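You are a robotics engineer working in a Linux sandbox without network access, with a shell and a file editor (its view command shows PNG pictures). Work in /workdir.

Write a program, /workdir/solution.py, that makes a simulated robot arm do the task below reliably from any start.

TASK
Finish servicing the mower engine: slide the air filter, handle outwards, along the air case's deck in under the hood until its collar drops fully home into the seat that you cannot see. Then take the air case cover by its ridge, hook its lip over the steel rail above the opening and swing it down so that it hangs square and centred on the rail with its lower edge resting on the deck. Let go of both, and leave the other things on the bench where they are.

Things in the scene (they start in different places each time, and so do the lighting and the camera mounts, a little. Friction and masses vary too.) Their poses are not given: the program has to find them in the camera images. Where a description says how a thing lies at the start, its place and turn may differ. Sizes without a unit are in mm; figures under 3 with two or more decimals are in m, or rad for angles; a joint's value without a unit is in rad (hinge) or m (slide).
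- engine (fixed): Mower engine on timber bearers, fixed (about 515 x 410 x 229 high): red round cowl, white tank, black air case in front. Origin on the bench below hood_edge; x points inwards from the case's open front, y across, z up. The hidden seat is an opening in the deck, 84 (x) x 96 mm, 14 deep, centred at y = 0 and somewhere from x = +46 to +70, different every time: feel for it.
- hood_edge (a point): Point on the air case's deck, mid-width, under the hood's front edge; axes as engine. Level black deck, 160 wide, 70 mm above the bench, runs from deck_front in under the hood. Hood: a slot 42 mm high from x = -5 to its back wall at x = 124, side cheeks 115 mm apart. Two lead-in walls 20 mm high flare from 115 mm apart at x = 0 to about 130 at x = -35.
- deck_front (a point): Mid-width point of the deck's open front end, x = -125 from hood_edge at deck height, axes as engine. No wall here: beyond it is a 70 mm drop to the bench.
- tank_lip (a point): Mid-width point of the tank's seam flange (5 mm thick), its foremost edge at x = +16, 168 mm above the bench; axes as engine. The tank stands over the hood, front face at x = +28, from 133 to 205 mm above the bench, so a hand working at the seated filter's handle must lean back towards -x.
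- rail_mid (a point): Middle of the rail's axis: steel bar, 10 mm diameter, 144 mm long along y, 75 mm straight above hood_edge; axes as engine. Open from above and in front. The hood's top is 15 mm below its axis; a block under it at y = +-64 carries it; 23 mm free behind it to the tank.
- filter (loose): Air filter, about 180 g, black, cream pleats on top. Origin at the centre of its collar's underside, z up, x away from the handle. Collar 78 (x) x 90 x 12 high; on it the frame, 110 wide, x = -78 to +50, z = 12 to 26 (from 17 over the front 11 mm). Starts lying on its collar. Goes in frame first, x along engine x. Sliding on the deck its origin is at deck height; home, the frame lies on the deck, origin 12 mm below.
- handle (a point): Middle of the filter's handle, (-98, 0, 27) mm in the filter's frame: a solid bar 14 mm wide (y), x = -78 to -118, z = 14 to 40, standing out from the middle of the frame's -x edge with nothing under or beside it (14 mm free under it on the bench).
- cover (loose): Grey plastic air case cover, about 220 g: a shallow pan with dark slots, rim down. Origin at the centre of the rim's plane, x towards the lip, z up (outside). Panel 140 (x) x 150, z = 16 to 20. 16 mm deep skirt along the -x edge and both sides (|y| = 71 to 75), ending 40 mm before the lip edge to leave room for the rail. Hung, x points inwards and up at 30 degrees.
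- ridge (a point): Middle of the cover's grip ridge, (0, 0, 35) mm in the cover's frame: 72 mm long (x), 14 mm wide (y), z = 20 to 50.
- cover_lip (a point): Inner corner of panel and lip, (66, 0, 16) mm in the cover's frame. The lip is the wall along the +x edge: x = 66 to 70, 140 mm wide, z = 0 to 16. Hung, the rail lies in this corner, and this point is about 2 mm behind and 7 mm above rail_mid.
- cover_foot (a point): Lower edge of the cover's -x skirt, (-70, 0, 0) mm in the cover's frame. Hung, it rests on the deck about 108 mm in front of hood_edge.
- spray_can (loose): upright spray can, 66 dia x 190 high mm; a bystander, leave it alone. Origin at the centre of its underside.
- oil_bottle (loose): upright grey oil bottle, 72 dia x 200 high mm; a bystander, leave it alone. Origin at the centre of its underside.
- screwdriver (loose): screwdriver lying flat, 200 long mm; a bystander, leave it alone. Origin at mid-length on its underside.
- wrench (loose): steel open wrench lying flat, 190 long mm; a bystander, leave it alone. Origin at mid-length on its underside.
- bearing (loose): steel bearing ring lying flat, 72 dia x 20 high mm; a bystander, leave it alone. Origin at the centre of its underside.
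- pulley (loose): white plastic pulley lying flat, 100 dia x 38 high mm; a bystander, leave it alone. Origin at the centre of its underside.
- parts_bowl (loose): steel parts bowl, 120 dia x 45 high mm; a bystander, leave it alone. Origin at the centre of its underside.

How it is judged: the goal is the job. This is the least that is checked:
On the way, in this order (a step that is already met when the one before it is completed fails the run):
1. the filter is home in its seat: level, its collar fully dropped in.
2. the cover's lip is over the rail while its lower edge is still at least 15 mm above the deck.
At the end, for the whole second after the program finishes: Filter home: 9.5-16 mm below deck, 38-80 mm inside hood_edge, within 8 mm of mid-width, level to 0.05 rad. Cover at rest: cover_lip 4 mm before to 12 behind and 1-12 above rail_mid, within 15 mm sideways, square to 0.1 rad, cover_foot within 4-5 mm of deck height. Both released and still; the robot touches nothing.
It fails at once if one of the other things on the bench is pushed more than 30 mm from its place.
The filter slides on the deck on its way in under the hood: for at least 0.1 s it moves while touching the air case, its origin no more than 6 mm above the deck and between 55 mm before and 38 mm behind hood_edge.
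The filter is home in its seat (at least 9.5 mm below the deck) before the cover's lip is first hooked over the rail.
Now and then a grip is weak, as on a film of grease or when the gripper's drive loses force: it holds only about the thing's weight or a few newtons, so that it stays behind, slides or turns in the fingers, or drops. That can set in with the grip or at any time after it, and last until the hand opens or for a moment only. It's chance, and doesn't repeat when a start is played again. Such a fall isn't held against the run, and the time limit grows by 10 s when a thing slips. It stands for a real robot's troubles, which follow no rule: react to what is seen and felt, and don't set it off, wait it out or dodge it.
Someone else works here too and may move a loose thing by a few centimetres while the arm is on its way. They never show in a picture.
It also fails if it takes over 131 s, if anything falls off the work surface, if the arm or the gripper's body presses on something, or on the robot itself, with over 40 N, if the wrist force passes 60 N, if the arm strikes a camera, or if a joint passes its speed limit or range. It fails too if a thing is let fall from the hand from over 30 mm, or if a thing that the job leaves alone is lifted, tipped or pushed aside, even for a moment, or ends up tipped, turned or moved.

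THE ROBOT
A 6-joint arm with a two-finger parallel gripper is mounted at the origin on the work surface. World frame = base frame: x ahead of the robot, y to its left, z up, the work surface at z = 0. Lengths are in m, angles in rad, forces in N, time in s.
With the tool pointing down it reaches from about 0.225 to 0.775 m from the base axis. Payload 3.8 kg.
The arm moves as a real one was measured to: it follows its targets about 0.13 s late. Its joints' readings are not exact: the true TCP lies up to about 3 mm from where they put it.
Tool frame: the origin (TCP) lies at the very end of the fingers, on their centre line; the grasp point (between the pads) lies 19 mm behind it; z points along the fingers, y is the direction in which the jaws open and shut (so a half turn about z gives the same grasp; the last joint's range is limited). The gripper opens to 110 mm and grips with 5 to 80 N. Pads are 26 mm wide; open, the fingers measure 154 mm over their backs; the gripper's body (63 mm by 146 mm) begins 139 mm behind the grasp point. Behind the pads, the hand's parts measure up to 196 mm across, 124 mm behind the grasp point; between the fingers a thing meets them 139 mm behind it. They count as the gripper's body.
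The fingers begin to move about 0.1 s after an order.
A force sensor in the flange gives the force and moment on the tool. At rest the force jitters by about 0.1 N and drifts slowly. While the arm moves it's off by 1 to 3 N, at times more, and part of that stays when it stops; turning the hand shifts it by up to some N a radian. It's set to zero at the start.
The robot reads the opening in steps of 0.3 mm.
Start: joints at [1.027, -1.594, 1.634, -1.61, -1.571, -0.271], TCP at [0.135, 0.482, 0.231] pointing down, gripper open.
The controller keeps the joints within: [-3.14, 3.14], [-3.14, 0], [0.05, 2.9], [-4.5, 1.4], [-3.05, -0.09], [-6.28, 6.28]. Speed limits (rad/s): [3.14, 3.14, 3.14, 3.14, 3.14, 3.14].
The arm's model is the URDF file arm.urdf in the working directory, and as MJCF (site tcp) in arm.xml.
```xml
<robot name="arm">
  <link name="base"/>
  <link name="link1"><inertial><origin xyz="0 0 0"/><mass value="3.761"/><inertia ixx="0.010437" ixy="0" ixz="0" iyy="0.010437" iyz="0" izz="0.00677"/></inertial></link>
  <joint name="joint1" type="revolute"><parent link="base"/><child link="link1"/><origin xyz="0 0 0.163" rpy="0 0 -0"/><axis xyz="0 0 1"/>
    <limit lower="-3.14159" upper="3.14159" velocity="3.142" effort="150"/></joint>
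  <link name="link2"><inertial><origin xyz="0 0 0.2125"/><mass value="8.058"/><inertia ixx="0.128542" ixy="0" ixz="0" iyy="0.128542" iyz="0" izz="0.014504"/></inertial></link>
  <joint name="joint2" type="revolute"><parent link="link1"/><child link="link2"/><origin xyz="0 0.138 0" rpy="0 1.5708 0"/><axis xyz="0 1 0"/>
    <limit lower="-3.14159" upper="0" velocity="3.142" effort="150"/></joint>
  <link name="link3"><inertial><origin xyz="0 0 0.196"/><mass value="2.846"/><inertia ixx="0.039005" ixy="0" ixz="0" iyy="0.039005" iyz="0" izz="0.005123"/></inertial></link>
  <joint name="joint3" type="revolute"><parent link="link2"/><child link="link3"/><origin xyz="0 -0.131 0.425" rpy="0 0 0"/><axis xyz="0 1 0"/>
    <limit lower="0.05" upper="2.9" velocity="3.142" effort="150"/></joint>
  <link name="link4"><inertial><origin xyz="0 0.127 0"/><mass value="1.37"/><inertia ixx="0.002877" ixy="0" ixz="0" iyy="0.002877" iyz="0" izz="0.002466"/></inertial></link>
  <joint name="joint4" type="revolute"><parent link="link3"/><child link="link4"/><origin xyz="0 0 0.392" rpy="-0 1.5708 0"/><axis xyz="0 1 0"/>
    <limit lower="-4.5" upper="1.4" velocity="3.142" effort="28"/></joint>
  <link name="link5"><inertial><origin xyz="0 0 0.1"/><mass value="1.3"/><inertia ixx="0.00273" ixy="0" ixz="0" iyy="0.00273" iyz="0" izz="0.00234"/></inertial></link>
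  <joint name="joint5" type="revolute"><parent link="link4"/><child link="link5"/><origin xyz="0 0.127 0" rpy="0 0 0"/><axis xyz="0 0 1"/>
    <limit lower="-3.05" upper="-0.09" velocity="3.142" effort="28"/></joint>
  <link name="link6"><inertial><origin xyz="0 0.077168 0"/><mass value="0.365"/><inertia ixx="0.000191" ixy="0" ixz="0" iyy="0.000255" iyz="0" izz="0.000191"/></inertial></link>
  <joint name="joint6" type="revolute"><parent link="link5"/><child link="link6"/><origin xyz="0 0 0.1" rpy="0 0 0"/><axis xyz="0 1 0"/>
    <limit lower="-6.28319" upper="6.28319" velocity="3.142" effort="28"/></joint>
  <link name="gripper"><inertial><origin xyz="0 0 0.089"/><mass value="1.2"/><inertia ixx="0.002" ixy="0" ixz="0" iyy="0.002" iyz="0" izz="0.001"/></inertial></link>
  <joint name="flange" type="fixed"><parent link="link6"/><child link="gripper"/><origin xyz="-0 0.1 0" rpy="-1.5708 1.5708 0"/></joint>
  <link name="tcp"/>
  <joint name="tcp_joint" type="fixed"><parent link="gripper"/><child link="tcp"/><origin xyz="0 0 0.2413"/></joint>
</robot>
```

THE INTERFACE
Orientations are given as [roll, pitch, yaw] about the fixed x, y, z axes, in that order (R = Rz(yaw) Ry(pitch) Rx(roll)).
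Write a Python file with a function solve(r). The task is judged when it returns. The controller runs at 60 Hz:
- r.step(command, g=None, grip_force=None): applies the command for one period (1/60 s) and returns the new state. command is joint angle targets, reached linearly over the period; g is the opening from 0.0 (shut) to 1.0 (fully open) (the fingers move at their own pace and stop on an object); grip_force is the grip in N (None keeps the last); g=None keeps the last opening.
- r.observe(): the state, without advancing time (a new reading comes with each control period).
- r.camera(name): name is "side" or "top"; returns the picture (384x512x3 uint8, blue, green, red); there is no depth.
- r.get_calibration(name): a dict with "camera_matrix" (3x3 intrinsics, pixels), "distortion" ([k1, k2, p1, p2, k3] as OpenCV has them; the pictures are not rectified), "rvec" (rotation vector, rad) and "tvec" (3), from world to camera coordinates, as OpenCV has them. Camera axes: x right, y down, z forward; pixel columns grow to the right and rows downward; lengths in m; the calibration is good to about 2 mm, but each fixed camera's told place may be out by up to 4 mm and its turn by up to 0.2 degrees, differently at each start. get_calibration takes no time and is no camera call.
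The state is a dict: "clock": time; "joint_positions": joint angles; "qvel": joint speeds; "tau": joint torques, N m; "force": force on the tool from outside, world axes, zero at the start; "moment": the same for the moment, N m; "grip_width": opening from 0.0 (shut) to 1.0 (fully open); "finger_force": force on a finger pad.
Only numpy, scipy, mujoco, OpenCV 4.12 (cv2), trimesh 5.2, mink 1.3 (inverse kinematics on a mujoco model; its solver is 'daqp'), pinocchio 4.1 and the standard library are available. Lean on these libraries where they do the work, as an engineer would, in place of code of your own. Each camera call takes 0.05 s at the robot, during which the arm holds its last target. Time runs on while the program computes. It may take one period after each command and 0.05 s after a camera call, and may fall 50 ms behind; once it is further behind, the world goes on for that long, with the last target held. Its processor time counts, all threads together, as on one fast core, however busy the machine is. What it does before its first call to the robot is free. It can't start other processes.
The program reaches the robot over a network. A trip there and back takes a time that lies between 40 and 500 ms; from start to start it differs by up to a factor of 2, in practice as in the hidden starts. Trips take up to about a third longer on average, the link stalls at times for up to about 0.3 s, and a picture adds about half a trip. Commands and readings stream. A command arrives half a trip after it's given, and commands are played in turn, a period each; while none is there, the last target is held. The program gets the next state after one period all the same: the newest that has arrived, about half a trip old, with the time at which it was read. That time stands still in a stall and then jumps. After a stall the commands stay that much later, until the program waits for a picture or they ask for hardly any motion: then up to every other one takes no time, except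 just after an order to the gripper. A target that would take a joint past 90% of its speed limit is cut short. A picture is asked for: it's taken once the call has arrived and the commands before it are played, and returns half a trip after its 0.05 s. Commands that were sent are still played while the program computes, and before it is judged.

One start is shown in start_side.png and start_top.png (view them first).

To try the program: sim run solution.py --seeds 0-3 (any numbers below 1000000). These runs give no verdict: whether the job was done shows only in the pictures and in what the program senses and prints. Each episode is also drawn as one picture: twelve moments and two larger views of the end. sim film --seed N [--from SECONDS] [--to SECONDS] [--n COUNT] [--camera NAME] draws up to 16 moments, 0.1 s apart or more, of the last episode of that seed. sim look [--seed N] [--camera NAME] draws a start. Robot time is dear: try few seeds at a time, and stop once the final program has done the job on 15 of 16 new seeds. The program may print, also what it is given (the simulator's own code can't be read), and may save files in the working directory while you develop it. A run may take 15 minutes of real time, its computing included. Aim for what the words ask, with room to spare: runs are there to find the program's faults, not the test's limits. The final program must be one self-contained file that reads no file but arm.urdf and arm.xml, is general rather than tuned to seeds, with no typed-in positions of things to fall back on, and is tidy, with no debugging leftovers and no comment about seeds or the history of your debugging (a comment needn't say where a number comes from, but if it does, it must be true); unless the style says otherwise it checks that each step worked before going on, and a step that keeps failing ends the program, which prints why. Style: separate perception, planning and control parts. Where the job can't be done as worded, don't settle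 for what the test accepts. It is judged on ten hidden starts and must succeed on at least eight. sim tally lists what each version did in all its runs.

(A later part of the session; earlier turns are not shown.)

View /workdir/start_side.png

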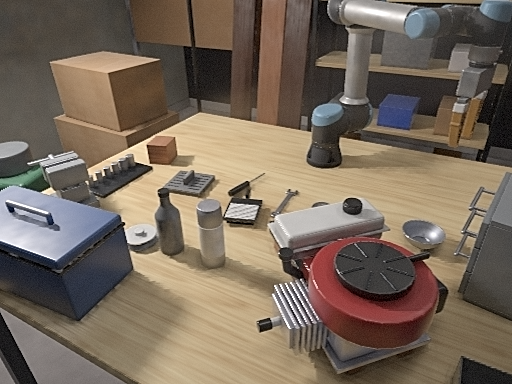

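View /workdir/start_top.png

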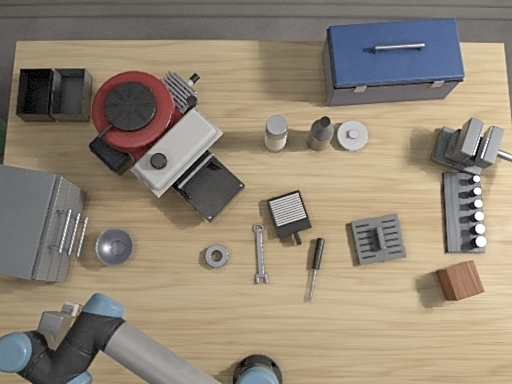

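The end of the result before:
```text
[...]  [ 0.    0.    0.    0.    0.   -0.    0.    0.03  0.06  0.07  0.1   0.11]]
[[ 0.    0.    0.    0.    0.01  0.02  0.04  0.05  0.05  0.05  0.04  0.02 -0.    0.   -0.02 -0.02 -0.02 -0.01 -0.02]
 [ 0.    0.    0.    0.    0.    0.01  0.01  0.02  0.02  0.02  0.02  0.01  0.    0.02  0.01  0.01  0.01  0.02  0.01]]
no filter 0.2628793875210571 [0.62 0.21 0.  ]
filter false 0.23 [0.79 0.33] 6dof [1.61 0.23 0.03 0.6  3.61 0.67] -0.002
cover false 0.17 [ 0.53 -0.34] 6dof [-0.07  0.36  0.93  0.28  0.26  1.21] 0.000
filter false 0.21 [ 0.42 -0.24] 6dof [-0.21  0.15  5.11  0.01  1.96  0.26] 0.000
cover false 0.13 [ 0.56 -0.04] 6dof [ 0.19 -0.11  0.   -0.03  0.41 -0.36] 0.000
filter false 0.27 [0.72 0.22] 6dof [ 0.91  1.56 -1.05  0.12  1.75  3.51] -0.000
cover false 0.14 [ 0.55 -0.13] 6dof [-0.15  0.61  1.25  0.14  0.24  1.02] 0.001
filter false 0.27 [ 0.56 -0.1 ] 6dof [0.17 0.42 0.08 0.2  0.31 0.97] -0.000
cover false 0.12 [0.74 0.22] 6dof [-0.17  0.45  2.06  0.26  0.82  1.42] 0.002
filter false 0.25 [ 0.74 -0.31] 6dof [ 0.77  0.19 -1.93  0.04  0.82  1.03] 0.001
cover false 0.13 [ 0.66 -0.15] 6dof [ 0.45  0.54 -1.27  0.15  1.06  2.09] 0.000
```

```bash
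cd /workdir; cat > solution.py <<'E'
"""Service the mower engine: seat the air filter, then hang the air case cover.

The program has four parts: perception (poses from pictures), planning (where
the parts and the hand have to be), control (streamed and guarded arm motion)
and the task (the steps, their checks and the recoveries).

Poses are 4x4 matrices in metres. The "hand" frame sits at the TCP with x ahead,
y along the jaws' travel and z up the fingers, so that its pitch is the lean back.
"""
from collections import deque
from dataclasses import dataclass

import cv2
import mink
import mujoco
import numpy as np
from numpy.linalg import inv, norm
from scipy.ndimage import distance_transform_edt
from scipy.optimize import minimize
from scipy.spatial.transform import Rotation, Slerp

cv2.setNumThreads(1)

MM = 1e-3
DEG = np.pi / 180
X, Y, Z, YAW, PITCH, ROLL = range(6)


def box_mm(x, y, z):
    return np.array([x, y, z]) * MM


DECK_Z = 70 * MM
RAIL_Z = 145 * MM
DECK_BOX = box_mm((-125, 0), (-80, 80), (0, 70))
HOOD_BOX = box_mm((-5, 124), (-80, 80), (0, 150))
BODY_BOX = box_mm((16, 390), (-135, 135), (0, 229))
TALLEST = 200 * MM      # of the loose things on the bench


class StepFailed(Exception):
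    """A step's check failed; the message says why."""


def pose(x=0.0, y=0.0, z=0.0, yaw=0.0, pitch=0.0, roll=0.0):
    """Pose from a place and a turn; positive pitch lifts the x axis."""
    T = np.eye(4)
    T[:3, :3] = Rotation.from_euler("ZYX", [yaw, -pitch, roll]).as_matrix()
    T[:3, 3] = x, y, z
    return T


def unpack(T):
    """The inverse of pose(): x, y, z, yaw, pitch, roll."""
    return np.r_[T[:3, 3], Rotation.from_matrix(T[:3, :3]).as_euler("ZYX") * [1, -1, 1]]


def transform(T, points):
    return points @ T[:3, :3].T + T[:3, 3]


def difference(A, B):
    """Distance and angle between two poses."""
    D = inv(A) @ B
    return norm(D[:3, 3]), Rotation.from_matrix(D[:3, :3]).magnitude()


def covers(T, box, points, margin=0.0):
    """Whether the outline of a box at pose T contains the points."""
    local = transform(inv(T), points)[..., :2]
    return np.all((local > box[:2, 0] - margin) & (local < box[:2, 1] + margin), axis=-1)


CELL = 3 * MM
GRID_X, GRID_Y = np.arange(0.15, 0.90, CELL), np.arange(-0.60, 0.55, CELL)
GRID = np.stack(np.meshgrid(GRID_X, GRID_Y, [0.0], indexing="ij"), axis=-1)[:, :, 0]


def to_cells(points):
    """Row and column of points on the grid that is laid over the bench."""
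    return (points[..., :2] - GRID[0, 0, :2]) / CELL


# ------------------------------------------------------------------ perception
#
# A thing's look is a set of probes: pairs of points in its frame, of which the
# first is brighter (or more wood-coloured) than the second. A pose's score is the
# mean saturated contrast over the probes, which tolerates shadows and occlusion.
# Features that the task gives no sizes for were measured in the pictures.

BRIGHT, WOODY = 0, 1
COWL_CENTRE = np.array([255, 0, 180]) * MM


class Probes:
    def __init__(self, *groups):
        """Join groups of (point pairs in mm, channel, weight of the group)."""
        self.points = np.vstack([pairs for pairs, _, _ in groups]) * MM
        self.channel = np.concatenate([np.full(len(pairs), channel) for pairs, channel, _ in groups])
        self.weight = np.concatenate([np.full(len(pairs), weight / len(pairs)) for pairs, _, weight in groups])
        self.weight /= self.weight.sum()


def along(start, end, z, first, second, step=5.0):
    """Probes along a line at height z, their two points at the given xy offsets."""
    start, end = np.array(start, float), np.array(end, float)
    n = int(norm(end - start) / step) + 1
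    spots = start + (end - start) * ((np.arange(n) + 0.5) / n)[:, None]
    return np.stack([np.c_[spots + offset, np.full(n, z)] for offset in (first, second)], axis=1)


def edge(start, end, z, towards, step=5.0):
    """Probes across an edge; `towards` is the offset to its brighter side."""
    return along(start, end, z, np.array(towards), -np.array(towards), step)


def outline(x0, x1, y, z, gap, step):
    """Probes round a rectangle that is brighter outside (gap > 0) or inside (gap < 0)."""
    return np.vstack([edge((x0, -y), (x0, y), z, (-gap, 0), step), edge((x1, -y), (x1, y), z, (gap, 0), step),
                      edge((x0, y), (x1, y), z, (0, gap), step), edge((x0, -y), (x1, -y), z, (0, -gap), step)])


def filter_probes(gap, step):
    pleats = outline(-42, 42, 49, 27, -gap, step)
    dark_end = along((-60, -45), (-60, 45), 26, (30, 0), (0, 0), step)
    frame = outline(-78, 50, 55, 20, gap, step)
    handle = np.vstack([edge((-118, s * 7), (-82, s * 7), 27, (0, s * gap), step) for s in (-1, 1)])
    return Probes((pleats, BRIGHT, 6), (dark_end, BRIGHT, 1), (frame, BRIGHT, 1.5), (handle, BRIGHT, 0.5))


def cover_probes(gap, step):
    slots = [(x, s) for x in range(-50, 51, 20) for s in (-1, 1)]
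    flanks = np.vstack([along((x, s * 22), (x, s * 62), 20, (d * 2 * gap, 0), (0, 0), 2 * step)
                        for x, s in slots for d in (-1, 1)])
    ends = np.vstack([edge((x, s * y), (x, s * y), 20, (0, s * d * gap))
                      for x, s in slots for y, d in ((20, -1), (64, 1))])
    lip_over_deck = edge((70, -70), (70, 70), 20, (-gap, 0), step)
    return Probes((flanks, BRIGHT, 4), (ends, BRIGHT, 2), (lip_over_deck, BRIGHT, 0.3),
                  (outline(-70, 70, 75, 13, gap, step), WOODY, 1.5))


def engine_probes(gap, step):
    rail = np.vstack([along((0, -68), (0, 68), 146, (0, 0), (d * 2 * gap, 0), step) for d in (-1, 1)])
    tank_lip = edge((16, -78), (16, 78), 168, (gap, 0), step)
    tank_ends = np.vstack([edge((18, s * 135), (120, s * 135), 168, (0, s * gap), step) for s in (-1, 1)])
    screws = np.vstack([along((-115, y), (-115, y), 71, (0, 0), 2 * gap * np.array(d))
                        for y in (-70, 70) for d in ((1, 0), (-1, 0), (0, 1), (0, -1))])
    deck = np.vstack([edge((-125, s * 80), (-40, s * 80), 68, (0, s * gap), step) for s in (-1, 1)]
                     + [edge((-125, -80), (-125, 80), 68, (-gap, 0), step)])
    return Probes((rail, BRIGHT, 1), (tank_lip, BRIGHT, 2), (tank_ends, WOODY, 1),
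                  (screws, BRIGHT, 2), (deck, BRIGHT, 1))


class Look:
    """A thing's coarse probes (to find it), fine ones (to fit it) and the turns that look different."""

    def __init__(self, probes, face_z, least_score, yaws):
        self.coarse, self.fine = probes(4.5, 14.0), probes(2.5, 5.0)
        self.face_z, self.least_score, self.yaws = face_z, least_score, yaws


FILTER_LOOK = Look(filter_probes, 27 * MM, 0.42, np.arange(-180, 180, 8) * DEG)
# From above the cover's two ends look alike: the far one is taken for the lip,
# and the rail has to confirm that by touch.
COVER_LOOK = Look(cover_probes, 20 * MM, 0.21, np.arange(-90, 90, 5) * DEG)
ENGINE_LOOK = Look(engine_probes, DECK_Z, 0.35, np.arange(-90, 90, 2) * DEG)


class Picture:
    """One calibrated picture, as a brightness and a wood-colour channel."""

    def __init__(self, image, calibration):
        self.K, self.t = calibration["camera_matrix"], calibration["tvec"]
        self.R = cv2.Rodrigues(calibration["rvec"])[0]
        self.eye = -self.R.T @ self.t
        straight = cv2.undistort(image, self.K, calibration["distortion"])
        self.bgr = cv2.GaussianBlur(straight.astype(np.float32), None, 0.6)
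        blue, _, red = cv2.split(self.bgr)
        grey = self.bgr.mean(axis=2)
        warmth = (red - blue) / (red + blue + 20)
        self.channels = cv2.merge([2 * grey / np.median(grey), warmth / np.percentile(warmth, 70)])

    def sample(self, points):
        """Both channels at a 2D array of world points."""
        p = (points @ self.R.T + self.t) @ self.K.T
        pixels = (p[..., :2] / p[..., 2:]).astype(np.float32)
        return cv2.remap(self.channels, pixels, None, cv2.INTER_CUBIC, borderMode=cv2.BORDER_REPLICATE)

    def at_height(self, points, z):
        """The points at height z that lie on the same lines of sight."""
        return self.eye + (points - self.eye) * (z - self.eye[2]) / (points[..., 2:] - self.eye[2])

    def score(self, probes, T):
        values = self.sample(transform(T, probes.points))[np.arange(len(probes.channel)), :, probes.channel]
        return float(np.tanh(values[:, 0] - values[:, 1]) @ probes.weight)

    def fit(self, look, T, free=(X, Y, YAW)):
        """Refine the free coordinates of a pose; Z moves it along the line of sight. Returns (pose, score)."""
        free, start = list(free), unpack(T)
        steps = np.array([3 * MM, 3 * MM, 25 * MM, 3 * DEG, 8 * DEG, 8 * DEG])[free]

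        def candidate(u):
            change = np.zeros(6)
            change[free] = u * steps
            p = start + change
            p[:2] = self.at_height(start[:3], p[Z])[:2] + change[:2]
            return pose(*p)

        u = np.zeros(len(free))
        for probes, size in ((look.coarse, 1.0), (look.fine, 0.4)):
            simplex = u + size * np.vstack([np.zeros(len(u)), np.eye(len(u))])
            best = minimize(lambda v: -self.score(probes, candidate(v)), u, method="Nelder-Mead",
                            options=dict(initial_simplex=simplex, xatol=0.03, fatol=1e-3))
            u = best.x
        return candidate(u), -best.fun

    def search(self, look, like, yaws, radius):
        """The best pose within `radius` of `like`, at its height and tilt, turned by one of `yaws`: (pose, score)."""
        p = unpack(like)
        face_z, border = p[Z] + look.face_z, int(0.16 / CELL)
        planes = [np.pad((40 * plane).astype(np.int16), border, mode="edge")
                  for plane in cv2.split(self.sample(GRID + [0, 0, face_z]))]
        rows, cols = np.flatnonzero(abs(GRID_X - p[X]) < radius), np.flatnonzero(abs(GRID_Y - p[Y]) < radius)
        if not len(rows) or not len(cols):
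            return like, 0.0
        contrast = np.empty((len(rows), len(cols)), np.int16)
        cap, found = np.full_like(contrast, 24), []
        for yaw in p[YAW] + np.asarray(yaws):
            points = self.at_height(transform(pose(*p[:3], yaw, *p[PITCH:]), look.coarse.points), face_z)
            corners = np.rint((points[..., :2] - p[:2]) / CELL).astype(int) + border + [rows[0], cols[0]]
            total = np.zeros_like(contrast)
            for pair, channel in zip(corners.tolist(), look.coarse.channel):
                np.subtract(*(planes[channel][i:i + len(rows), j:j + len(cols)] for i, j in pair), out=contrast)
                total += np.minimum(contrast, cap, out=contrast)
            i, j = np.unravel_index(total.argmax(), total.shape)
            found.append((int(total[i, j]), pose(GRID_X[rows[i]], GRID_Y[cols[j]], p[Z], yaw, *p[PITCH:])))
        return self._fit_best(look, found)

    def _fit_best(self, look, rated_poses):
        leaders = sorted(rated_poses, key=lambda rated: -rated[0])[:3]
        return max((self.fit(look, T) for _, T in leaders), key=lambda fitted: fitted[1])

    def find_engine(self):
        """The red cowl gives the engine's rough place; the air case and the tank give its pose."""
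        blue, green, red = cv2.split(self.bgr)
        reddish = (red > 1.55 * np.maximum(green, blue) + 5).astype(np.uint8)
        count, labels, stats, _ = cv2.connectedComponentsWithStats(reddish)
        if count < 2:
            raise StepFailed("the engine's red cowl is not in the picture")
        biggest = (labels == 1 + stats[1:, cv2.CC_STAT_AREA].argmax()).astype(np.uint8)
        moments = cv2.moments(cv2.convexHull(cv2.findNonZero(biggest)))
        ray = self.R.T @ inv(self.K) @ [moments["m10"], moments["m01"], moments["m00"]]
        cowl = self.at_height(self.eye + ray, COWL_CENTRE[2])
        offsets = np.arange(-24, 25, 6) * MM
        shifts = np.array([(dx, dy, 0) for dx in offsets for dy in offsets]) - COWL_CENTRE
        probes, found = ENGINE_LOOK.coarse, []
        for yaw in np.arctan2(cowl[1], cowl[0]) + ENGINE_LOOK.yaws:
            about_cowl = pose(*cowl, yaw)
            points = transform(about_cowl, probes.points.reshape(-1, 3) + shifts[:, None])
            values = self.sample(points).reshape(len(shifts), -1, 2, 2)
            contrast = (values[:, :, 0] - values[:, :, 1])[:, np.arange(len(probes.channel)), probes.channel]
            scores = np.tanh(contrast) @ probes.weight
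            found.append((scores.max(), about_cowl @ pose(*shifts[scores.argmax()])))
        engine, score = self._fit_best(ENGINE_LOOK, found)
        if score < ENGINE_LOOK.least_score:
            raise StepFailed("the engine's air case is not recognised")
        return engine

    def find_loose(self, look, engine, may_lean):
        """The pose of a part that lies on the bench, on the deck or (if it may) askew; None if it isn't seen."""
        T, score = self.search(look, pose(*GRID.mean(axis=(0, 1))), look.yaws, np.inf)
        on_deck = self.at_height(T[:3, 3] + [0, 0, look.face_z], DECK_Z + look.face_z)
        if covers(engine, DECK_BOX, on_deck):
            T, score = self.fit(look, pose(*on_deck[:2], DECK_Z, unpack(T)[YAW]))
        if may_lean:
            askew, best = self.fit(look, self.fit(look, T, range(6))[0], range(6))
            if best > score + 0.012:
                T, score = askew, best
        return T if score >= look.least_score else None

    def clutter(self, known):
        """Masks on the bench grid of what may stand tall and of anything at all, but the known (pose, box) pairs.

        One picture gives no heights, so a thick blob counts as tall and blocks
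        every place where something up to TALLEST high could look like it.
        """
        anything = (self.sample(GRID)[..., WOODY] < 0.7).astype(np.uint8)
        for T, box in known:
            corners = np.array(np.meshgrid(*(box + [-12 * MM, 12 * MM]))).reshape(3, -1).T
            cells = to_cells(self.at_height(transform(T, corners), 0.0))
            cv2.fillConvexPoly(anything, cv2.convexHull(cells[:, ::-1].astype(np.int32)), 0)
        thick = cv2.morphologyEx(anything, cv2.MORPH_OPEN, cv2.getStructuringElement(cv2.MORPH_ELLIPSE, (13, 13)))
        tall = np.zeros_like(thick)
        for z in np.linspace(0, TALLEST, 9):
            cells = to_cells(self.at_height(GRID + [0, 0, z], 0.0))
            tall |= cv2.remap(thick, cells[..., ::-1].astype(np.float32), None, cv2.INTER_NEAREST)
        return tall > 0, anything > 0


# -------------------------------------------------------------------- planning

@dataclass(eq=False)
class Part:
    name: str
    look: Look
    box: np.ndarray         # extent in its own frame
    grasp: np.ndarray       # hand pose in its own frame
    step_back: float        # how far behind the grasp the hand waits, to leave the part in view

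    @property
    def hover(self):
        return pose(-self.step_back) @ self.grasp @ pose(z=60 * MM)


# The hand leans back to clear the tank and to leave the part in the top camera's view.
FILTER = Part("filter", FILTER_LOOK, box_mm((-118, 50), (-55, 55), (0, 40)),
              pose(-100 * MM, 0, 23 * MM, pitch=25 * DEG), 0.0)
COVER = Part("cover", COVER_LOOK, box_mm((-70, 70), (-75, 75), (0, 50)),
             pose(2 * MM, 0, 29 * MM, pitch=20 * DEG), 55 * MM)

TOE = 39 * MM               # the collar's leading edge, in the filter's frame
TOE_START = -46 * MM        # in the engine's frame: on the deck, short of the lead-in walls
FAR_WALL = (88 * MM, 112 * MM)              # where the seat's far wall can be
HOME_Z = DECK_Z - 12 * MM
NOSE_DOWN = 4 * DEG
RAIL_IN_CORNER = (61 * MM, 11 * MM)         # the rail's axis in the hung cover's frame: x, z
RAIL_CLEAR_Z = -14 * MM                     # its z there while the lip passes above it
HOOK_PITCH, HUNG_PITCH = 12 * DEG, 30 * DEG


def filter_pose(engine, toe_x, toe_z, nose_down=0.0):
    """The filter with its collar's leading edge at (toe_x, toe_z) in the engine's frame."""
    return engine @ pose(toe_x, 0, toe_z, pitch=-nose_down) @ pose(-TOE)


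def cover_pose(engine, rail_x, rail_z, pitch=HOOK_PITCH):
    """The cover placed so that the rail's axis is at (rail_x, rail_z) in the cover's frame."""
    return engine @ pose(z=RAIL_Z, pitch=pitch) @ pose(-rail_x, 0, -rail_z)


def staging_pose(engine, part):
    """Where a carry ends: above the deck, just in front of the part's way in."""
    if part is FILTER:
        return filter_pose(engine, TOE_START, DECK_Z + 16 * MM)
    return cover_pose(engine, 88 * MM, RAIL_CLEAR_Z)


def level(T, z):
    """Pose T made level, at height z."""
    p = unpack(T)
    return pose(p[X], p[Y], z, p[YAW])


def way_off_engine(engine, part, T):
    """Part poses that free a part lying on the air case from the hood and the rail."""
    front = transform(inv(engine) @ T, np.array([part.box[X, 1], 0, part.look.face_z]))
    if part is COVER and front[Z] > RAIL_Z:
        return [T @ pose(z=27 * MM)]
    back = max(0.0, front[X] + 35 * MM)
    drawn_back = pose(*(-back * engine[:3, X] + [0, 0, 3 * MM])) @ T
    return [drawn_back, pose(z=15 * MM) @ drawn_back]


def ease(u):
    u = np.clip(u, 0, 1)
    return u ** 3 * (10 - 15 * u + 6 * u * u)


def line(A, B):
    """The straight path from pose A to pose B, as a function of 0..1."""
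    turn = Slerp([0, 1], Rotation.from_matrix([A[:3, :3], B[:3, :3]]))

    def path(u):
        T = np.eye(4)
        T[:3, :3], T[:3, 3] = turn(np.clip(u, 0, 1)).as_matrix(), A[:3, 3] + u * (B[:3, 3] - A[:3, 3])
        return T
    return path


def hop(A, B):
    """A timed path for the empty hand: up, round the base above everything on the bench, and down."""
    bearing_a, bearing_b = (np.arctan2(T[Y, 3], T[X, 3]) for T in (A, B))
    radial = line(pose(yaw=-bearing_a) @ A, pose(yaw=-bearing_b) @ B)
    top = max(TALLEST + 40 * MM, A[Z, 3], B[Z, 3])

    def path(u):
        s = ease((u - 0.15) / 0.7)
        T = pose(yaw=bearing_a + s * (bearing_b - bearing_a)) @ radial(s)
        T[Z, 3] = A[Z, 3] + (top - A[Z, 3]) * ease(u / 0.4) + (B[Z, 3] - top) * ease((u - 0.6) / 0.4)
        return T
    return path


class RoutePlanner:
    """Level routes for a carried part: clear of tall things and, where it costs little, not above the low ones."""

    MARGIN = 35 * MM

    def __init__(self, tall, anything, engine):
        blocked = tall | covers(engine, HOOD_BOX, GRID) | covers(engine, BODY_BOX, GRID)
        clearance = (distance_transform_edt(~blocked) - distance_transform_edt(blocked)) * CELL
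        self.danger = np.maximum(0, 1 - clearance / self.MARGIN) ** 2
        self.low = distance_transform_edt(~anything) * CELL < 10 * MM
        self.taken = self.low | blocked | covers(engine, DECK_BOX, GRID, 15 * MM)

    @staticmethod
    def _footprint(part, n):
        return np.array(np.meshgrid(*(np.linspace(*side, n) for side in part.box[:2]), [0.0])).reshape(3, -1).T

    @staticmethod
    def _under(mask, points):
        cells = np.clip(np.rint(to_cells(points)).astype(int), 0, np.array(mask.shape) - 1)
        return mask[cells[..., 0], cells[..., 1]]

    def route(self, part, A, B):
        """The cheapest cubic Bezier path from part pose A to B, and its length."""
        def weights(v):
            return np.stack([3 * v * (1 - v) ** 2, 3 * v * v * (1 - v)], axis=-1)

        straight, u = line(A, B), np.linspace(0, 1, 21)
        offsets = [(x, y, 0) for x in (0, -0.05, -0.1, -0.17, 0.05) for y in (0, -0.06, 0.06)]
        bends = np.array([(a, b) for a in offsets for b in offsets])
        swept = np.array([transform(straight(v), self._footprint(part, 7)) for v in u])
        points = swept + (weights(u) @ bends)[:, :, None]
        length = norm(np.diff(points.mean(axis=2), axis=1), axis=2).sum(axis=1)
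        danger = self._under(self.danger, points).max(axis=2).mean(axis=1)
        best = np.argmin(length + 5 * danger + 3 * self._under(self.low, points).mean(axis=(1, 2)))
        return (lambda v: pose(*(weights(v) @ bends[best])) @ straight(v)), length[best]

    def last_free_spot(self, part, path, reached, others):
        """The last point of a route, up to `reached`, with room on the bench to lay the part down."""
        for u in np.linspace(reached, 0, 25):
            points = transform(level(path(u), 0.0), self._footprint(part, 15))
            if not (self._under(self.taken, points).any()
                    or any(covers(T, box, points, 15 * MM).any() for T, box in others)):
                return u
        return 0.0


# --------------------------------------------------------------------- control

RATE = 60
FULL_OPENING = 110 * MM


class Arm:
    """Streams hand poses to the robot and feels contacts through the wrist sensor.

    The moment about the jaws' axis ("nod") is the finest sense: it is positive
    under a part's weight or a push from ahead, negative under support from below
    or a pull from ahead.
    """

    HAND_TO_TCP = np.diag([-1.0, 1, -1, 1])
    HAND_MASS_MOMENT = 0.265    # kg m about the flange; the sensor's moment includes the hand's own weight
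    GRAVITY = np.array([0, 0, -9.81])

    def __init__(self, robot):
        self.robot = robot
        self.kinematics = mink.Configuration(mujoco.MjModel.from_xml_path("arm.xml"))
        self.reach = mink.FrameTask("tcp", "site", position_cost=1.0, orientation_cost=1.0)
        self.limits = [mink.ConfigurationLimit(self.kinematics.model)]
        self.readings = deque(maxlen=12)
        self.state = None
        self._note(robot.observe())
        self.joints = self.state["joint_positions"].copy()
        self.target = self.actual

    def _forward(self, joints):
        self.kinematics.update(joints)
        return self.kinematics.get_transform_frame_to_world("tcp", "site").as_matrix() @ self.HAND_TO_TCP

    def _inverse(self, T):
        self.kinematics.update(self.joints)
        self.reach.set_target(mink.SE3.from_matrix(T @ self.HAND_TO_TCP))
        for _ in range(20):
            if norm(self.reach.compute_error(self.kinematics)) < 1e-5:
                return self.kinematics.q.copy()
            velocity = mink.solve_ik(self.kinematics, [self.reach], 1.0, "daqp", 1e-9, limits=self.limits)
            self.kinematics.integrate_inplace(velocity, 1.0)
        raise StepFailed("the arm cannot reach the pose")

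    def _note(self, state):
        if self.state is not None and state["clock"] == self.state["clock"]:
            return
        self.state, self.actual = state, self._forward(state["joint_positions"])
        moment = state["moment"] - self.HAND_MASS_MOMENT * np.cross(self.actual[:3, Z], -self.GRAVITY)
        mass_centre = transform(self.actual, np.array([0, 0, 0.1]))
        self.readings.append(np.r_[state["force"], moment, mass_centre, state["clock"]])

    @property
    def clock(self):
        return self.state["clock"]

    @property
    def opening(self):
        return self.state["grip_width"] * FULL_OPENING

    @property
    def holding(self):
        """Whether the jaws stand as they do on the handle or the ridge."""
        return 8 * MM < self.opening < 17 * MM

    @property
    def lead(self):
        """How far the target is ahead of the newest reading."""
        return norm(self.target[:3, 3] - self.actual[:3, 3])

    def load(self, count):
        """Force and moment in world axes, averaged over the last readings."""
        return np.mean(list(self.readings)[-count:], axis=0)[:6]

    def nod(self):
        """The averaged moment about the jaws' axis, less what accelerating the hand takes."""
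        recent = np.array(self.readings)
        acceleration = 2 * np.polyfit(recent[:, 9] - self.clock, recent[:, 6:9], 2)[0]
        moment = recent[:, 3:6].mean(axis=0) - self.HAND_MASS_MOMENT * np.cross(self.actual[:3, Z], acceleration)
        return moment @ self.actual[:3, Y]

    def send(self, T, opening=None, grip=None):
        self.joints, self.target = self._inverse(T), T
        self._note(self.robot.step(self.joints, None if opening is None else opening / FULL_OPENING, grip))

    def hold(self, seconds):
        for _ in range(round(seconds * RATE)):
            self.send(self.target)

    def settle(self, watch=None):
        """Wait until the readings show the arm at rest at its target, or stopped short of it."""
        moving_at = self.clock
        for _ in range(3 * RATE):
            if np.abs(self.state["qvel"]).max() > 0.006:
                moving_at = self.clock
            if self.clock - moving_at > (0.08 if self.lead < 0.7 * MM else 0.8):
                return
            self.send(self.target)
            if watch:
                watch()

    def follow(self, path, seconds, watch=None):
        """Play a path; `watch` is called every period and may raise StepFailed."""
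        steps = max(1, round(seconds * RATE))
        for k in range(1, steps + 1):
            self.send(path(k / steps))
            if watch:
                watch()

    def move(self, T, speed=0.12, watch=None):
        """Move smoothly along a straight line, at no more than the given mean speed."""
        distance, angle = difference(self.target, T)
        path = line(self.target, T)
        self.follow(lambda u: path(ease(u)), max(distance / speed, angle / 0.5, np.sqrt(12 * distance), 0.2), watch)

    def travel(self, T):
        """Take the empty hand to a pose, over the top of everything."""
        distance, angle = difference(self.target, T)
        if distance < 0.1 and angle < 20 * DEG and T[Z, 3] > self.target[Z, 3] - 20 * MM:
            self.move(T)
        else:
            self.follow(hop(self.target, T), max(2.2 + 2 * distance, 2 * angle))

    def watch_part(self, force=12.0, moment=2.5):
        """A watch that fails when the held part is lost or runs into something."""
        base = self.load(8)

        def watch():
            change = self.load(4) - base
            if not self.holding:
                raise StepFailed("it slid out of the fingers")
            if norm(change[:3]) > force or norm(change[3:]) > moment:
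                raise StepFailed("it ran into something")
        return watch

    def watch_carry(self):
        """As watch_part, and also fails when the part's weight on the hand suddenly eases: it has swung down."""
        watch_part, usual = self.watch_part(moment=1.0), self.nod()

        def watch():
            nonlocal usual
            watch_part()
            nod = self.nod()
            if nod < usual - 0.14:
                raise StepFailed("it turned in the fingers")
            usual += (nod - usual) / RATE
        return watch

    def feel(self, path, length, speed, nod=None, force=8.0):
        """Creep along a path until the nod changes by `nod` (signed) or the force by `force`.

        Returns the fraction of the path at which it did, with the arm taken back
        there, or None. The target is kept close to the late readings, which bounds
        the overshoot when the link stalls.
        """
        self.settle()
        base, sent, u, waited = self.load(5), [(0.0, self.target[:3, 3])], 0.0, 0
        while waited < 1.5 * RATE:
            if u < 1 and self.lead < 0.6 * speed + 0.5 * MM:
                u, waited = min(1.0, u + speed / length / RATE), 0
                sent.append((u, path(u)[:3, 3]))
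            elif u >= 1 and self.lead < 0.7 * MM:
                return None
            else:
                waited += 1
            self.send(path(u))
            change = self.load(3) - base
            if norm(change[:3]) > force or (nod and change[3:] @ self.actual[:3, Y] / nod > 1):
                break
        touch = min(sent, key=lambda s: norm(s[1] - self.actual[:3, 3]))[0]
        self.follow(lambda v: path(u + (touch - u) * ease(v)), 0.2)
        return touch

    def feel_towards(self, T, speed, **thresholds):
        """Creep straight towards a pose. Returns whether something was touched on the way."""
        length = max(difference(self.target, T)[0], MM)
        return self.feel(line(self.target, T), length, speed, **thresholds) is not None

    def set_grip(self, grip):
        self.send(self.target, 0.0, grip)

    def set_fingers(self, opening, grip=None):
        """Order an opening and wait until the fingers have stopped."""
        before, widths = self.opening, deque(maxlen=8)
        self.send(self.target, opening, grip)
        for _ in range(int(2.5 * RATE)):
            clock = self.clock
            self.send(self.target)
            if self.clock > clock:
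                widths.append(self.opening)
            stopped = abs(self.opening - before) > 1 * MM and len(widths) == 8 and np.ptp(widths) < 0.4 * MM
            if stopped or abs(self.opening - opening) < 1.5 * MM:
                return

    def picture(self):
        """A picture from above, taken with the arm at rest at its target."""
        self.hold(0.15)
        image = self.robot.camera("top")
        self._note(self.robot.observe())
        return Picture(image, self.robot.get_calibration("top"))


# ------------------------------------------------------------------------ task

ATTEMPTS = 4
WIDE, AJAR = 44 * MM, 28 * MM       # openings
FIRM, EASY, HINGE = 80, 25, 8       # grips in N; at HINGE the filter swings freely between the pads


class Job:
    def __init__(self, robot):
        self.arm = Arm(robot)
        self.lookout = self.arm.target
        picture = self.arm.picture()
        self.engine = picture.find_engine()
        self.places = {}            # where each part that isn't fitted yet was last known to lie
        for part in (FILTER, COVER):
            self.find(part, picture, may_lean=False)
        known = [(T, part.box) for part, T in self.places.items()]
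        known += [(self.engine, box) for box in (DECK_BOX, HOOD_BOX, BODY_BOX)]
        self.planner = RoutePlanner(*picture.clutter(known), self.engine)

    def say(self, message):
        print(f"{self.arm.clock:5.1f} s  {message}")

    def run(self):
        for part, install in ((FILTER, self.seat_filter), (COVER, self.hang_cover)):
            for attempt in range(1, ATTEMPTS + 1):
                try:
                    self.pick(part)
                    install()
                    break
                except StepFailed as why:
                    self.say(f"{part.name}, attempt {attempt}: {why}")
            else:
                raise StepFailed(f"the {part.name} could not be fitted in {ATTEMPTS} attempts")

    # Fetching a part

    def find(self, part, picture, may_lean):
        T = picture.find_loose(part.look, self.engine, may_lean)
        if T is None:
            raise StepFailed(f"the {part.name} is nowhere to be seen the right way up")
        self.places[part] = T

    def on_engine(self, T):
        return T[Z, 3] > DECK_Z / 2 and covers(self.engine, DECK_BOX, T[:3, 3], 20 * MM)

    def let_go(self, back=60 * MM):
        self.arm.set_fingers(WIDE)
        self.arm.move(self.arm.target @ pose(z=back))

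    def aim(self, part):
        """Bring the hand above the part and look again until it lies where the hand expects it."""
        arm = self.arm
        arm.send(arm.target, WIDE)
        for _ in range(4):
            if part not in self.places:
                arm.travel(self.lookout)
                self.find(part, arm.picture(), may_lean=True)
            expected = self.places.pop(part)
            if expected[Z, Z] < np.cos(45 * DEG):
                raise StepFailed("it lies too steeply to be picked up")
            arm.travel(expected @ part.hover)
            T, score = arm.picture().search(part.look, expected, np.arange(-40, 41, 5) * DEG, 80 * MM)
            if score >= part.look.least_score:
                self.places[part] = T
                distance, angle = difference(T, expected)
                if distance < 8 * MM and angle < 5 * DEG:
                    return T
                self.say(f"the {part.name} has moved by {distance / MM:.0f} mm")
        raise StepFailed("it is not where it was seen")

    def pick(self, part):
        arm = self.arm
        T = self.aim(part)
        grasp = T @ part.grasp
        arm.move(grasp @ pose(z=30 * MM))
        if part is COVER and T[Z, Z] < np.cos(1 * DEG):
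            # The height of a cover that lies askew is uncertain: find its panel with the fingertips.
            arm.feel_towards(grasp @ pose(z=-18 * MM), 8 * MM, force=5.0)
            arm.move(arm.target @ pose(z=5 * MM))
        elif arm.feel_towards(grasp, 13 * MM):
            arm.move(arm.target @ pose(z=3 * MM))
        if abs(transform(inv(grasp), arm.target[:3, 3])[Z]) < 16 * MM:
            arm.set_fingers(0.0, FIRM)
        if not arm.holding:
            self.let_go()
            del self.places[part]
            raise StepFailed("the fingers did not close on its grip")
        self.places[part] = arm.target @ inv(part.grasp)

    def see_in_hand(self, part):
        """The hand's pose in the held part's frame, as the camera sees it.

        The camera's own error is in it, and cancels against that in the engine's pose.
        """
        expected = self.arm.target @ inv(part.grasp)
        picture = self.arm.picture()
        if not self.arm.holding:
            raise StepFailed("it slid out of the fingers")
        T, score = picture.search(part.look, expected, [0.0], 30 * MM)
        distance, angle = difference(T, expected)
        if part is FILTER:
            angle = difference(picture.fit(part.look, T, (X, Y, YAW, PITCH))[0], expected)[1]
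        print("   inhand %.2f" % score, (unpack(inv(expected) @ T) * [1e3, 1e3, 1e3, 57, 57, 57]).round(1), "angle %.1f" % (angle / DEG))  # DEV
        if score < part.look.least_score or distance > 16 * MM or angle > 9 * DEG:
            raise StepFailed("it has shifted in the fingers")
        return inv(T) @ self.arm.target

    def lay_down(self, part, spot):
        """Put a part that may dangle from the fingers down at `spot`, or just open the hand if it is gone."""
        arm = self.arm
        if arm.holding:
            arm.set_grip(HINGE if part is FILTER else EASY)
            grasp = spot @ part.grasp
            if part is FILTER and arm.target[Z, 3] > grasp[Z, 3] + 70 * MM:
                # Draw back first, so that a dangling nose slides out instead of digging in.
                arm.move(spot @ pose(-40 * MM, 0, 65 * MM) @ part.grasp)
            if arm.target[Z, 3] > grasp[Z, 3] + 25 * MM:
                arm.move(pose(z=25 * MM) @ grasp, 0.06)
            arm.feel_towards(grasp, 12 * MM)
        if arm.holding:
            self.places[part] = spot
        self.let_go()

    def carry(self, part):
        """Bring the picked part to its staging pose, or lay it down again if the grip gives.

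        Returns the hand's pose in the part's frame, and a function that takes the part back.
        """
        arm, start, goal = self.arm, self.places.pop(part), staging_pose(self.engine, part)
        if self.on_engine(start):
            lifts = way_off_engine(self.engine, part, start)
            path, length = line(lifts[-1], goal), difference(lifts[-1], goal)[0]
        else:
            x, y, z, yaw, _, _ = unpack(start)
            height = max(goal[Z, 3], z + 30 * MM)
            lifts = [pose(z=30 * MM) @ start, pose(x, y, height, yaw, unpack(goal)[PITCH])]
            path, length = self.planner.route(part, lifts[-1], goal)
        reached = 0.0

        def along_route(u):
            nonlocal reached
            reached = ease(u)
            return path(reached) @ part.grasp

        def take_back():
            others = [(T, other.box) for other, T in self.places.items()]
            u = self.planner.last_free_spot(part, path, reached, others) if reached else 0.0
            if arm.holding and u < reached:
                seconds = 0.8 + (reached - u) * length / 0.15
                arm.follow(lambda v: path(reached + (u - reached) * ease(v)) @ part.grasp, seconds)
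            self.lay_down(part, level(path(u), 0.0) if u else start)

        try:
            arm.move(lifts[0] @ part.grasp, 0.05)
            self.see_in_hand(part)
            arm.hold(0.25)
            watch = arm.watch_carry()
            arm.move(lifts[-1] @ part.grasp, watch=watch if part is FILTER else arm.watch_part())
            arm.follow(along_route, 1.2 + length / 0.25, watch if part is FILTER else arm.watch_part())
            return self.see_in_hand(part), take_back
        except StepFailed:
            take_back()
            raise

    # The filter

    def seat_filter(self):
        arm = self.arm
        held, _ = self.carry(FILTER)
        try:
            self.slide_in(held)
        except StepFailed as why:
            self.say(f"filter, on the deck: {why}")
            arm.move(pose(*(-3 * MM * self.engine[:3, X])) @ arm.actual)
        for _ in range(2):
            had_handle = arm.holding
            arm.set_fingers(AJAR)
            if had_handle and self.handle_has_sunk():
                break
            if self.pull_out():
                raise StepFailed("it did not drop into its seat")
        else:
            self.let_go()
            raise StepFailed("it is stuck under the hood")
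        self.let_go(80 * MM)
        on_deck = filter_pose(self.engine, TOE_START + 30 * MM, DECK_Z)
        if arm.picture().search(FILTER_LOOK, on_deck, [0.0], 70 * MM)[1] >= FILTER_LOOK.least_score:
            raise StepFailed("it stayed behind on the deck")
        self.say("the filter is home")

    def slide_in(self, held):
        """Slide the filter in on its collar's leading edge, which dips into the seat and stops at the far wall."""
        arm = self.arm

        def hand(toe_x, toe_z, nose_down=NOSE_DOWN):
            return filter_pose(self.engine, toe_x, toe_z, nose_down) @ held

        on_deck, dipped = DECK_Z - 1 * MM, DECK_Z - 3.5 * MM
        search_from, search_to = FAR_WALL[0] - 4 * MM, FAR_WALL[1] + 9 * MM
        arm.move(hand(TOE_START, on_deck))
        arm.set_grip(HINGE)
        arm.hold(0.2)

        def slide(u):
            x = TOE_START + ease(u) * (search_from - TOE_START)
            return hand(x, np.interp(x, [35 * MM, 70 * MM], [on_deck, dipped]))

        watch = arm.watch_part(force=9.0)
        arm.follow(slide, 3.0, watch)
        arm.settle(watch)
        if not arm.feel_towards(hand(search_to, dipped), 7 * MM, nod=0.7, force=12.0):
            self.say("the seat's far wall was not felt")
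        toe_x = transform(inv(self.engine) @ arm.target @ inv(held), np.array([TOE, 0, 0]))[X]
        print("   wall %.1f" % (toe_x / MM))  # DEV
        # Levelling swings the collar forward under the grip, so the hand draws back as it sinks.
        arm.move(hand(toe_x - 2 * MM, dipped))
        watch = arm.watch_part(force=14.0, moment=4.0)
        arm.move(hand(min(toe_x - 6.5 * MM, FAR_WALL[1] - 2 * MM), HOME_Z + 2 * MM, 0.0), 0.015, watch)
        arm.settle(watch)

    def hand_over_handle(self, filter_z):
        """The hand as it would hold a level filter at this height, without moving in or out."""
        return level(self.arm.target, filter_z + FILTER.grasp[Z, 3]) @ pose(pitch=unpack(FILTER.grasp)[PITCH])

    def handle_has_sunk(self):
        """Close the fingers between the heights of a seated handle's top and an unseated one's."""
        self.arm.move(self.hand_over_handle(HOME_Z + 28.5 * MM))
        self.arm.hold(0.1)
        self.arm.set_fingers(0.0, HINGE)
        return self.arm.opening < 4 * MM

    def pull_out(self):
        """Take the handle anew and draw the filter back into view. False if its collar is caught in the seat."""
        arm = self.arm
        arm.set_fingers(AJAR)
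        arm.feel_towards(pose(*(-4 * MM * self.engine[:3, X])) @ self.hand_over_handle(DECK_Z), 13 * MM)
        arm.set_fingers(0.0, HINGE)
        out = filter_pose(self.engine, TOE_START, DECK_Z)
        way = line(arm.target, out @ FILTER.grasp)
        length = max(difference(way(0), way(1))[0], 20 * MM)
        if arm.feel_towards(way(20 * MM / length), 7 * MM, nod=-0.9):
            return False
        arm.move(way(1), 0.06)
        if arm.holding:
            self.places[FILTER] = out
        self.let_go()
        return True

    # The cover

    def hang_cover(self):
        arm = self.arm
        held, take_back = self.carry(COVER)
        staged = arm.target
        try:
            rail_x, rail_z = self.hook(held)
        except StepFailed:
            if arm.holding:
                arm.set_grip(FIRM)
                arm.move(cover_pose(self.engine, RAIL_IN_CORNER[0] - 5 * MM, RAIL_CLEAR_Z) @ held, 0.04)
                arm.move(staged)
            take_back()
            raise
        self.swing_down(held, rail_x, rail_z)
        self.let_go(100 * MM)
        self.check_hung()
        self.say("the cover hangs on the rail")

    def hook(self, held):
        """Pass the lip over the rail, lower the panel on to it and draw the lip against it."""
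        arm = self.arm

        def hand(rail_x, rail_z):
            return cover_pose(self.engine, rail_x, rail_z) @ held

        def rail_in_cover():
            return transform(held @ inv(arm.target) @ self.engine, np.array([0, 0, RAIL_Z]))[[X, Z]]

        corner_x, corner_z = RAIL_IN_CORNER
        loose_x = corner_x - 5 * MM
        arm.set_grip(EASY)
        watch = arm.watch_part(force=9.0, moment=1.5)
        arm.move(hand(80 * MM, RAIL_CLEAR_Z), watch=watch)
        arm.move(hand(loose_x, RAIL_CLEAR_Z), 0.04, watch)
        arm.move(hand(loose_x, corner_z - 6 * MM), 0.02, watch)
        touched = arm.feel_towards(hand(loose_x, corner_z + 7 * MM), 5 * MM, nod=-0.12)
        rail_z = rail_in_cover()[1] if touched else corner_z
        arm.move(hand(loose_x, rail_z))
        if not (arm.holding and arm.feel_towards(hand(corner_x + 8 * MM, rail_z), 4 * MM, nod=-0.5)):
            raise StepFailed("its lip did not catch on the rail")
        print("   rail", touched, (rail_in_cover() / MM).round(1))  # DEV
        return rail_in_cover()[0] - 0.5 * MM, rail_z

    def swing_down(self, held, rail_x, rail_z):
        """Turn the cover about the rail until its lower edge meets the deck."""
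        def swing(start, end):
            return lambda u: cover_pose(self.engine, rail_x, rail_z, start + u * (end - start)) @ held

        nearly, beyond = HUNG_PITCH - 6 * DEG, HUNG_PITCH + 5 * DEG
        radius = norm(held[[X, Z], 3] - [rail_x, rail_z])
        self.arm.follow(lambda u: swing(HOOK_PITCH, nearly)(ease(u)), 1.2)
        u = self.arm.feel(swing(nearly, beyond), radius * (beyond - nearly), 4 * MM, nod=-0.45)
        print("   foot", u)  # DEV

    def check_hung(self):
        hung = cover_pose(self.engine, *RAIL_IN_CORNER, HUNG_PITCH)
        T, score = self.arm.picture().search(COVER_LOOK, hung, np.array([-5, 0, 5]) * DEG, 30 * MM)
        x, y, _, yaw, _, _ = unpack(inv(hung) @ T)
        self.say(f"cover off its ideal place by {x / MM:.1f} mm inwards, {y / MM:.1f} mm across, {yaw / DEG:.1f} deg")
        if score < 1.3 * COVER_LOOK.least_score or not -3 * MM < x < 5 * MM or abs(y) > 8 * MM or abs(yaw) > 3 * DEG:
            raise StepFailed("it does not hang square and centred on the rail")


def solve(r):
    try:
        Job(r).run()
    except StepFailed as why:
        print(f"stopped: {why}")
E
cat solution.py rec.py > dev.py; sim run dev.py --seeds 2-5
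```

```text
seed 2: ran (78.89 s, 0.72 s of it while the program computed)
  peaks (forces smoothed over 0.04 s; joint_speed as a share of its limit): {'wrist_N': 15.71, 'joint_speed': 0.47}; upsets: ['filter was moved 19 mm at 4.4 s']
  printed:
      5.3 s  the filter has moved by 19 mm
       inhand 0.76 [-0.3  2.1  0.  -0.1 -0.   0. ] angle 0.5
       inhand 0.72 [-0.8 -4.3 -0.  -0.6 -0.  -0. ] angle 2.0
       wall 102.4
     24.5 s  filter, on the deck: it ran into something
     28.3 s  the filter is home
       inhand 0.20 [ 0.3 -2.2  0.   0.  -0.   0. ] angle 0.0
     42.2 s  cover, attempt 1: it has shifted in the fingers
       inhand 0.21 [ 0.4 -1.3  0.   0.1 -0.  -0. ] angle 0.1
     54.0 s  cover, attempt 2: it has shifted in the fingers
       inhand 0.21 [ 0.2 -2.4  0.   0.1 -0.  -0. ] angle 0.1
     65.7 s  cover, attempt 3: it has shifted in the fingers
       inhand 0.21 [ 0.3 -1.1  0.   0.  -0.   0. ] angle 0.0
     77.4 s  cover, attempt 4: it has shifted in the fingers
    stopped: the cover could not be fitted in 4 attempts
    /workdir/logs/21418_6786.pkl
seed 3: ran (79.36 s, 0.81 s of it while the program computed)
  peaks (forces smoothed over 0.04 s; joint_speed as a share of its limit): {'wrist_N': 14.66, 'joint_speed': 0.39}; upsets: ['filter was moved 25 mm at 3.6 s']
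  printed:
      5.0 s  the filter has moved by 24 mm
       inhand 0.74 [-7.6 -3.1  0.   0.9 -0.   0. ] angle 8.4
     19.8 s  filter, attempt 1: it ran into something
       inhand 0.75 [-7.5 -3.   0.   0.9 -0.   0. ] angle 9.2
     30.7 s  filter, attempt 2: it has shifted in the fingers
       inhand 0.81 [-1.3 -2.9  0.  -0.1 -0.   0. ] angle 2.1
       inhand 0.73 [-4.2 -2.3  0.   0.8 -0.  -0. ] angle 4.1
       wall 89.6
     46.3 s  filter, on the deck: it ran into something
     50.2 s  the filter is home
       inhand 0.31 [-0.  -2.9  0.   0.2 -0.  -0. ] angle 0.2
       inhand 0.34 [-1.8 -2.5  0.4  0.2  0.   0. ] angle 0.2
       rail True [60.9 12. ]
       foot 0.5835280675629421
     77.7 s  cover off its ideal place by 0.9 mm inwards, -0.2 mm across, -0.1 deg
     77.7 s  the cover hangs on the rail
    /workdir/logs/21417_6785.pkl
seed 4: ran (115.97 s, 1.0 s of it while the program computed)
  peaks (forces smoothed over 0.04 s; joint_speed as a share of its limit): {'wrist_N': 15.92, 'joint_speed': 0.4}
  printed:
       inhand 0.85 [-0.5 -1.   0.   0.7 -0.   0. ] angle 1.3
       inhand 0.75 [-0.6  0.4  0.   0.8 -0.   0. ] angle 2.7
       wall 102.7
     23.8 s  filter, on the deck: it ran into something
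     28.1 s  the filter is home
       inhand 0.26 [-0.1  0.9  0.   0.  -0.   0. ] angle 0.0
       inhand 0.31 [20.2 -0.4 -4.3 -0.4  0.  -0.1] angle 0.4
     52.2 s  cover, attempt 1: it has shifted in the fingers
       inhand 0.25 [ 0.  -0.1  0.   0.4 -0.   0. ] angle 0.4
       inhand 0.31 [20.2 -0.2 -4.3 -0.2  0.  -0.1] angle 0.3
     72.7 s  cover, attempt 2: it has shifted in the fingers
       inhand 0.24 [ 0.  -0.3  0.   0.3 -0.   0. ] angle 0.3
       inhand 0.32 [20.3  0.1 -4.3 -0.4  0.  -0.1] angle 0.4
     93.5 s  cover, attempt 3: it has shifted in the fingers
       inhand 0.24 [-0.1 -0.1  0.   0.3 -0.  -0. ] angle 0.3
       inhand 0.31 [20.1 -0.  -4.3 -0.2  0.  -0. ] angle 0.2
    114.3 s  cover, attempt 4: it has shifted in the fingers
    stopped: the cover could not be fitted in 4 attempts
    /workdir/logs/21474_6784.pkl
seed 5: ran (109.32 s, 0.79 s of it while the program computed)
  peaks (forces smoothed over 0.04 s; joint_speed as a share of its limit): {'wrist_N': 16.34, 'joint_speed': 0.44}
  printed:
       inhand 0.86 [-0.2 -0.8  0.  -0.1 -0.  -0. ] angle 0.3
       inhand 0.72 [-1.2  0.8  0.   0.1 -0.   0. ] angle 4.5
       wall 90.2
     19.9 s  filter, on the deck: it ran into something
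     23.6 s  the filter is home
       inhand 0.28 [ 0.1  0.4  0.   0.5 -0.  -0. ] angle 0.5
       inhand 0.32 [21.2 -0.6 -4.5  0.3  0.   0.1] angle 0.4
     45.8 s  cover, attempt 1: it has shifted in the fingers
       inhand 0.26 [-0.2  1.2  0.   0.1 -0.   0. ] angle 0.1
       inhand 0.32 [19.9  0.3 -4.2  0.1  0.   0. ] angle 0.1
     64.5 s  cover, attempt 2: it has shifted in the fingers
       inhand 0.27 [-0.1  1.3  0.   0.2 -0.   0. ] angle 0.2
       inhand 0.32 [19.8  0.2 -4.2  0.   0.   0. ] angle 0.0
     83.5 s  cover, attempt 3: it has shifted in the fingers
       inhand 0.27 [-0.1  1.6  0.   0.1 -0.   0. ] angle 0.1
       inhand 0.30 [-0.8  0.5  0.2  0.2  0.   0. ] angle 0.2
       rail True [60.3 11.3]
       foot 0.6233716601228236
    107.8 s  cover off its ideal place by 1.3 mm inwards, 0.1 mm across, 0.2 deg
    107.8 s  the cover hangs on the rail
    /workdir/logs/21466_6787.pkl
seed 2 drawn, picture: /workdir/pics/film_11_2.png
seed 3 drawn, picture: /workdir/pics/film_11_3.png
seed 4 drawn, picture: /workdir/pics/film_11_4.png
seed 5 drawn, picture: /workdir/pics/film_11_5.png
4 run
```

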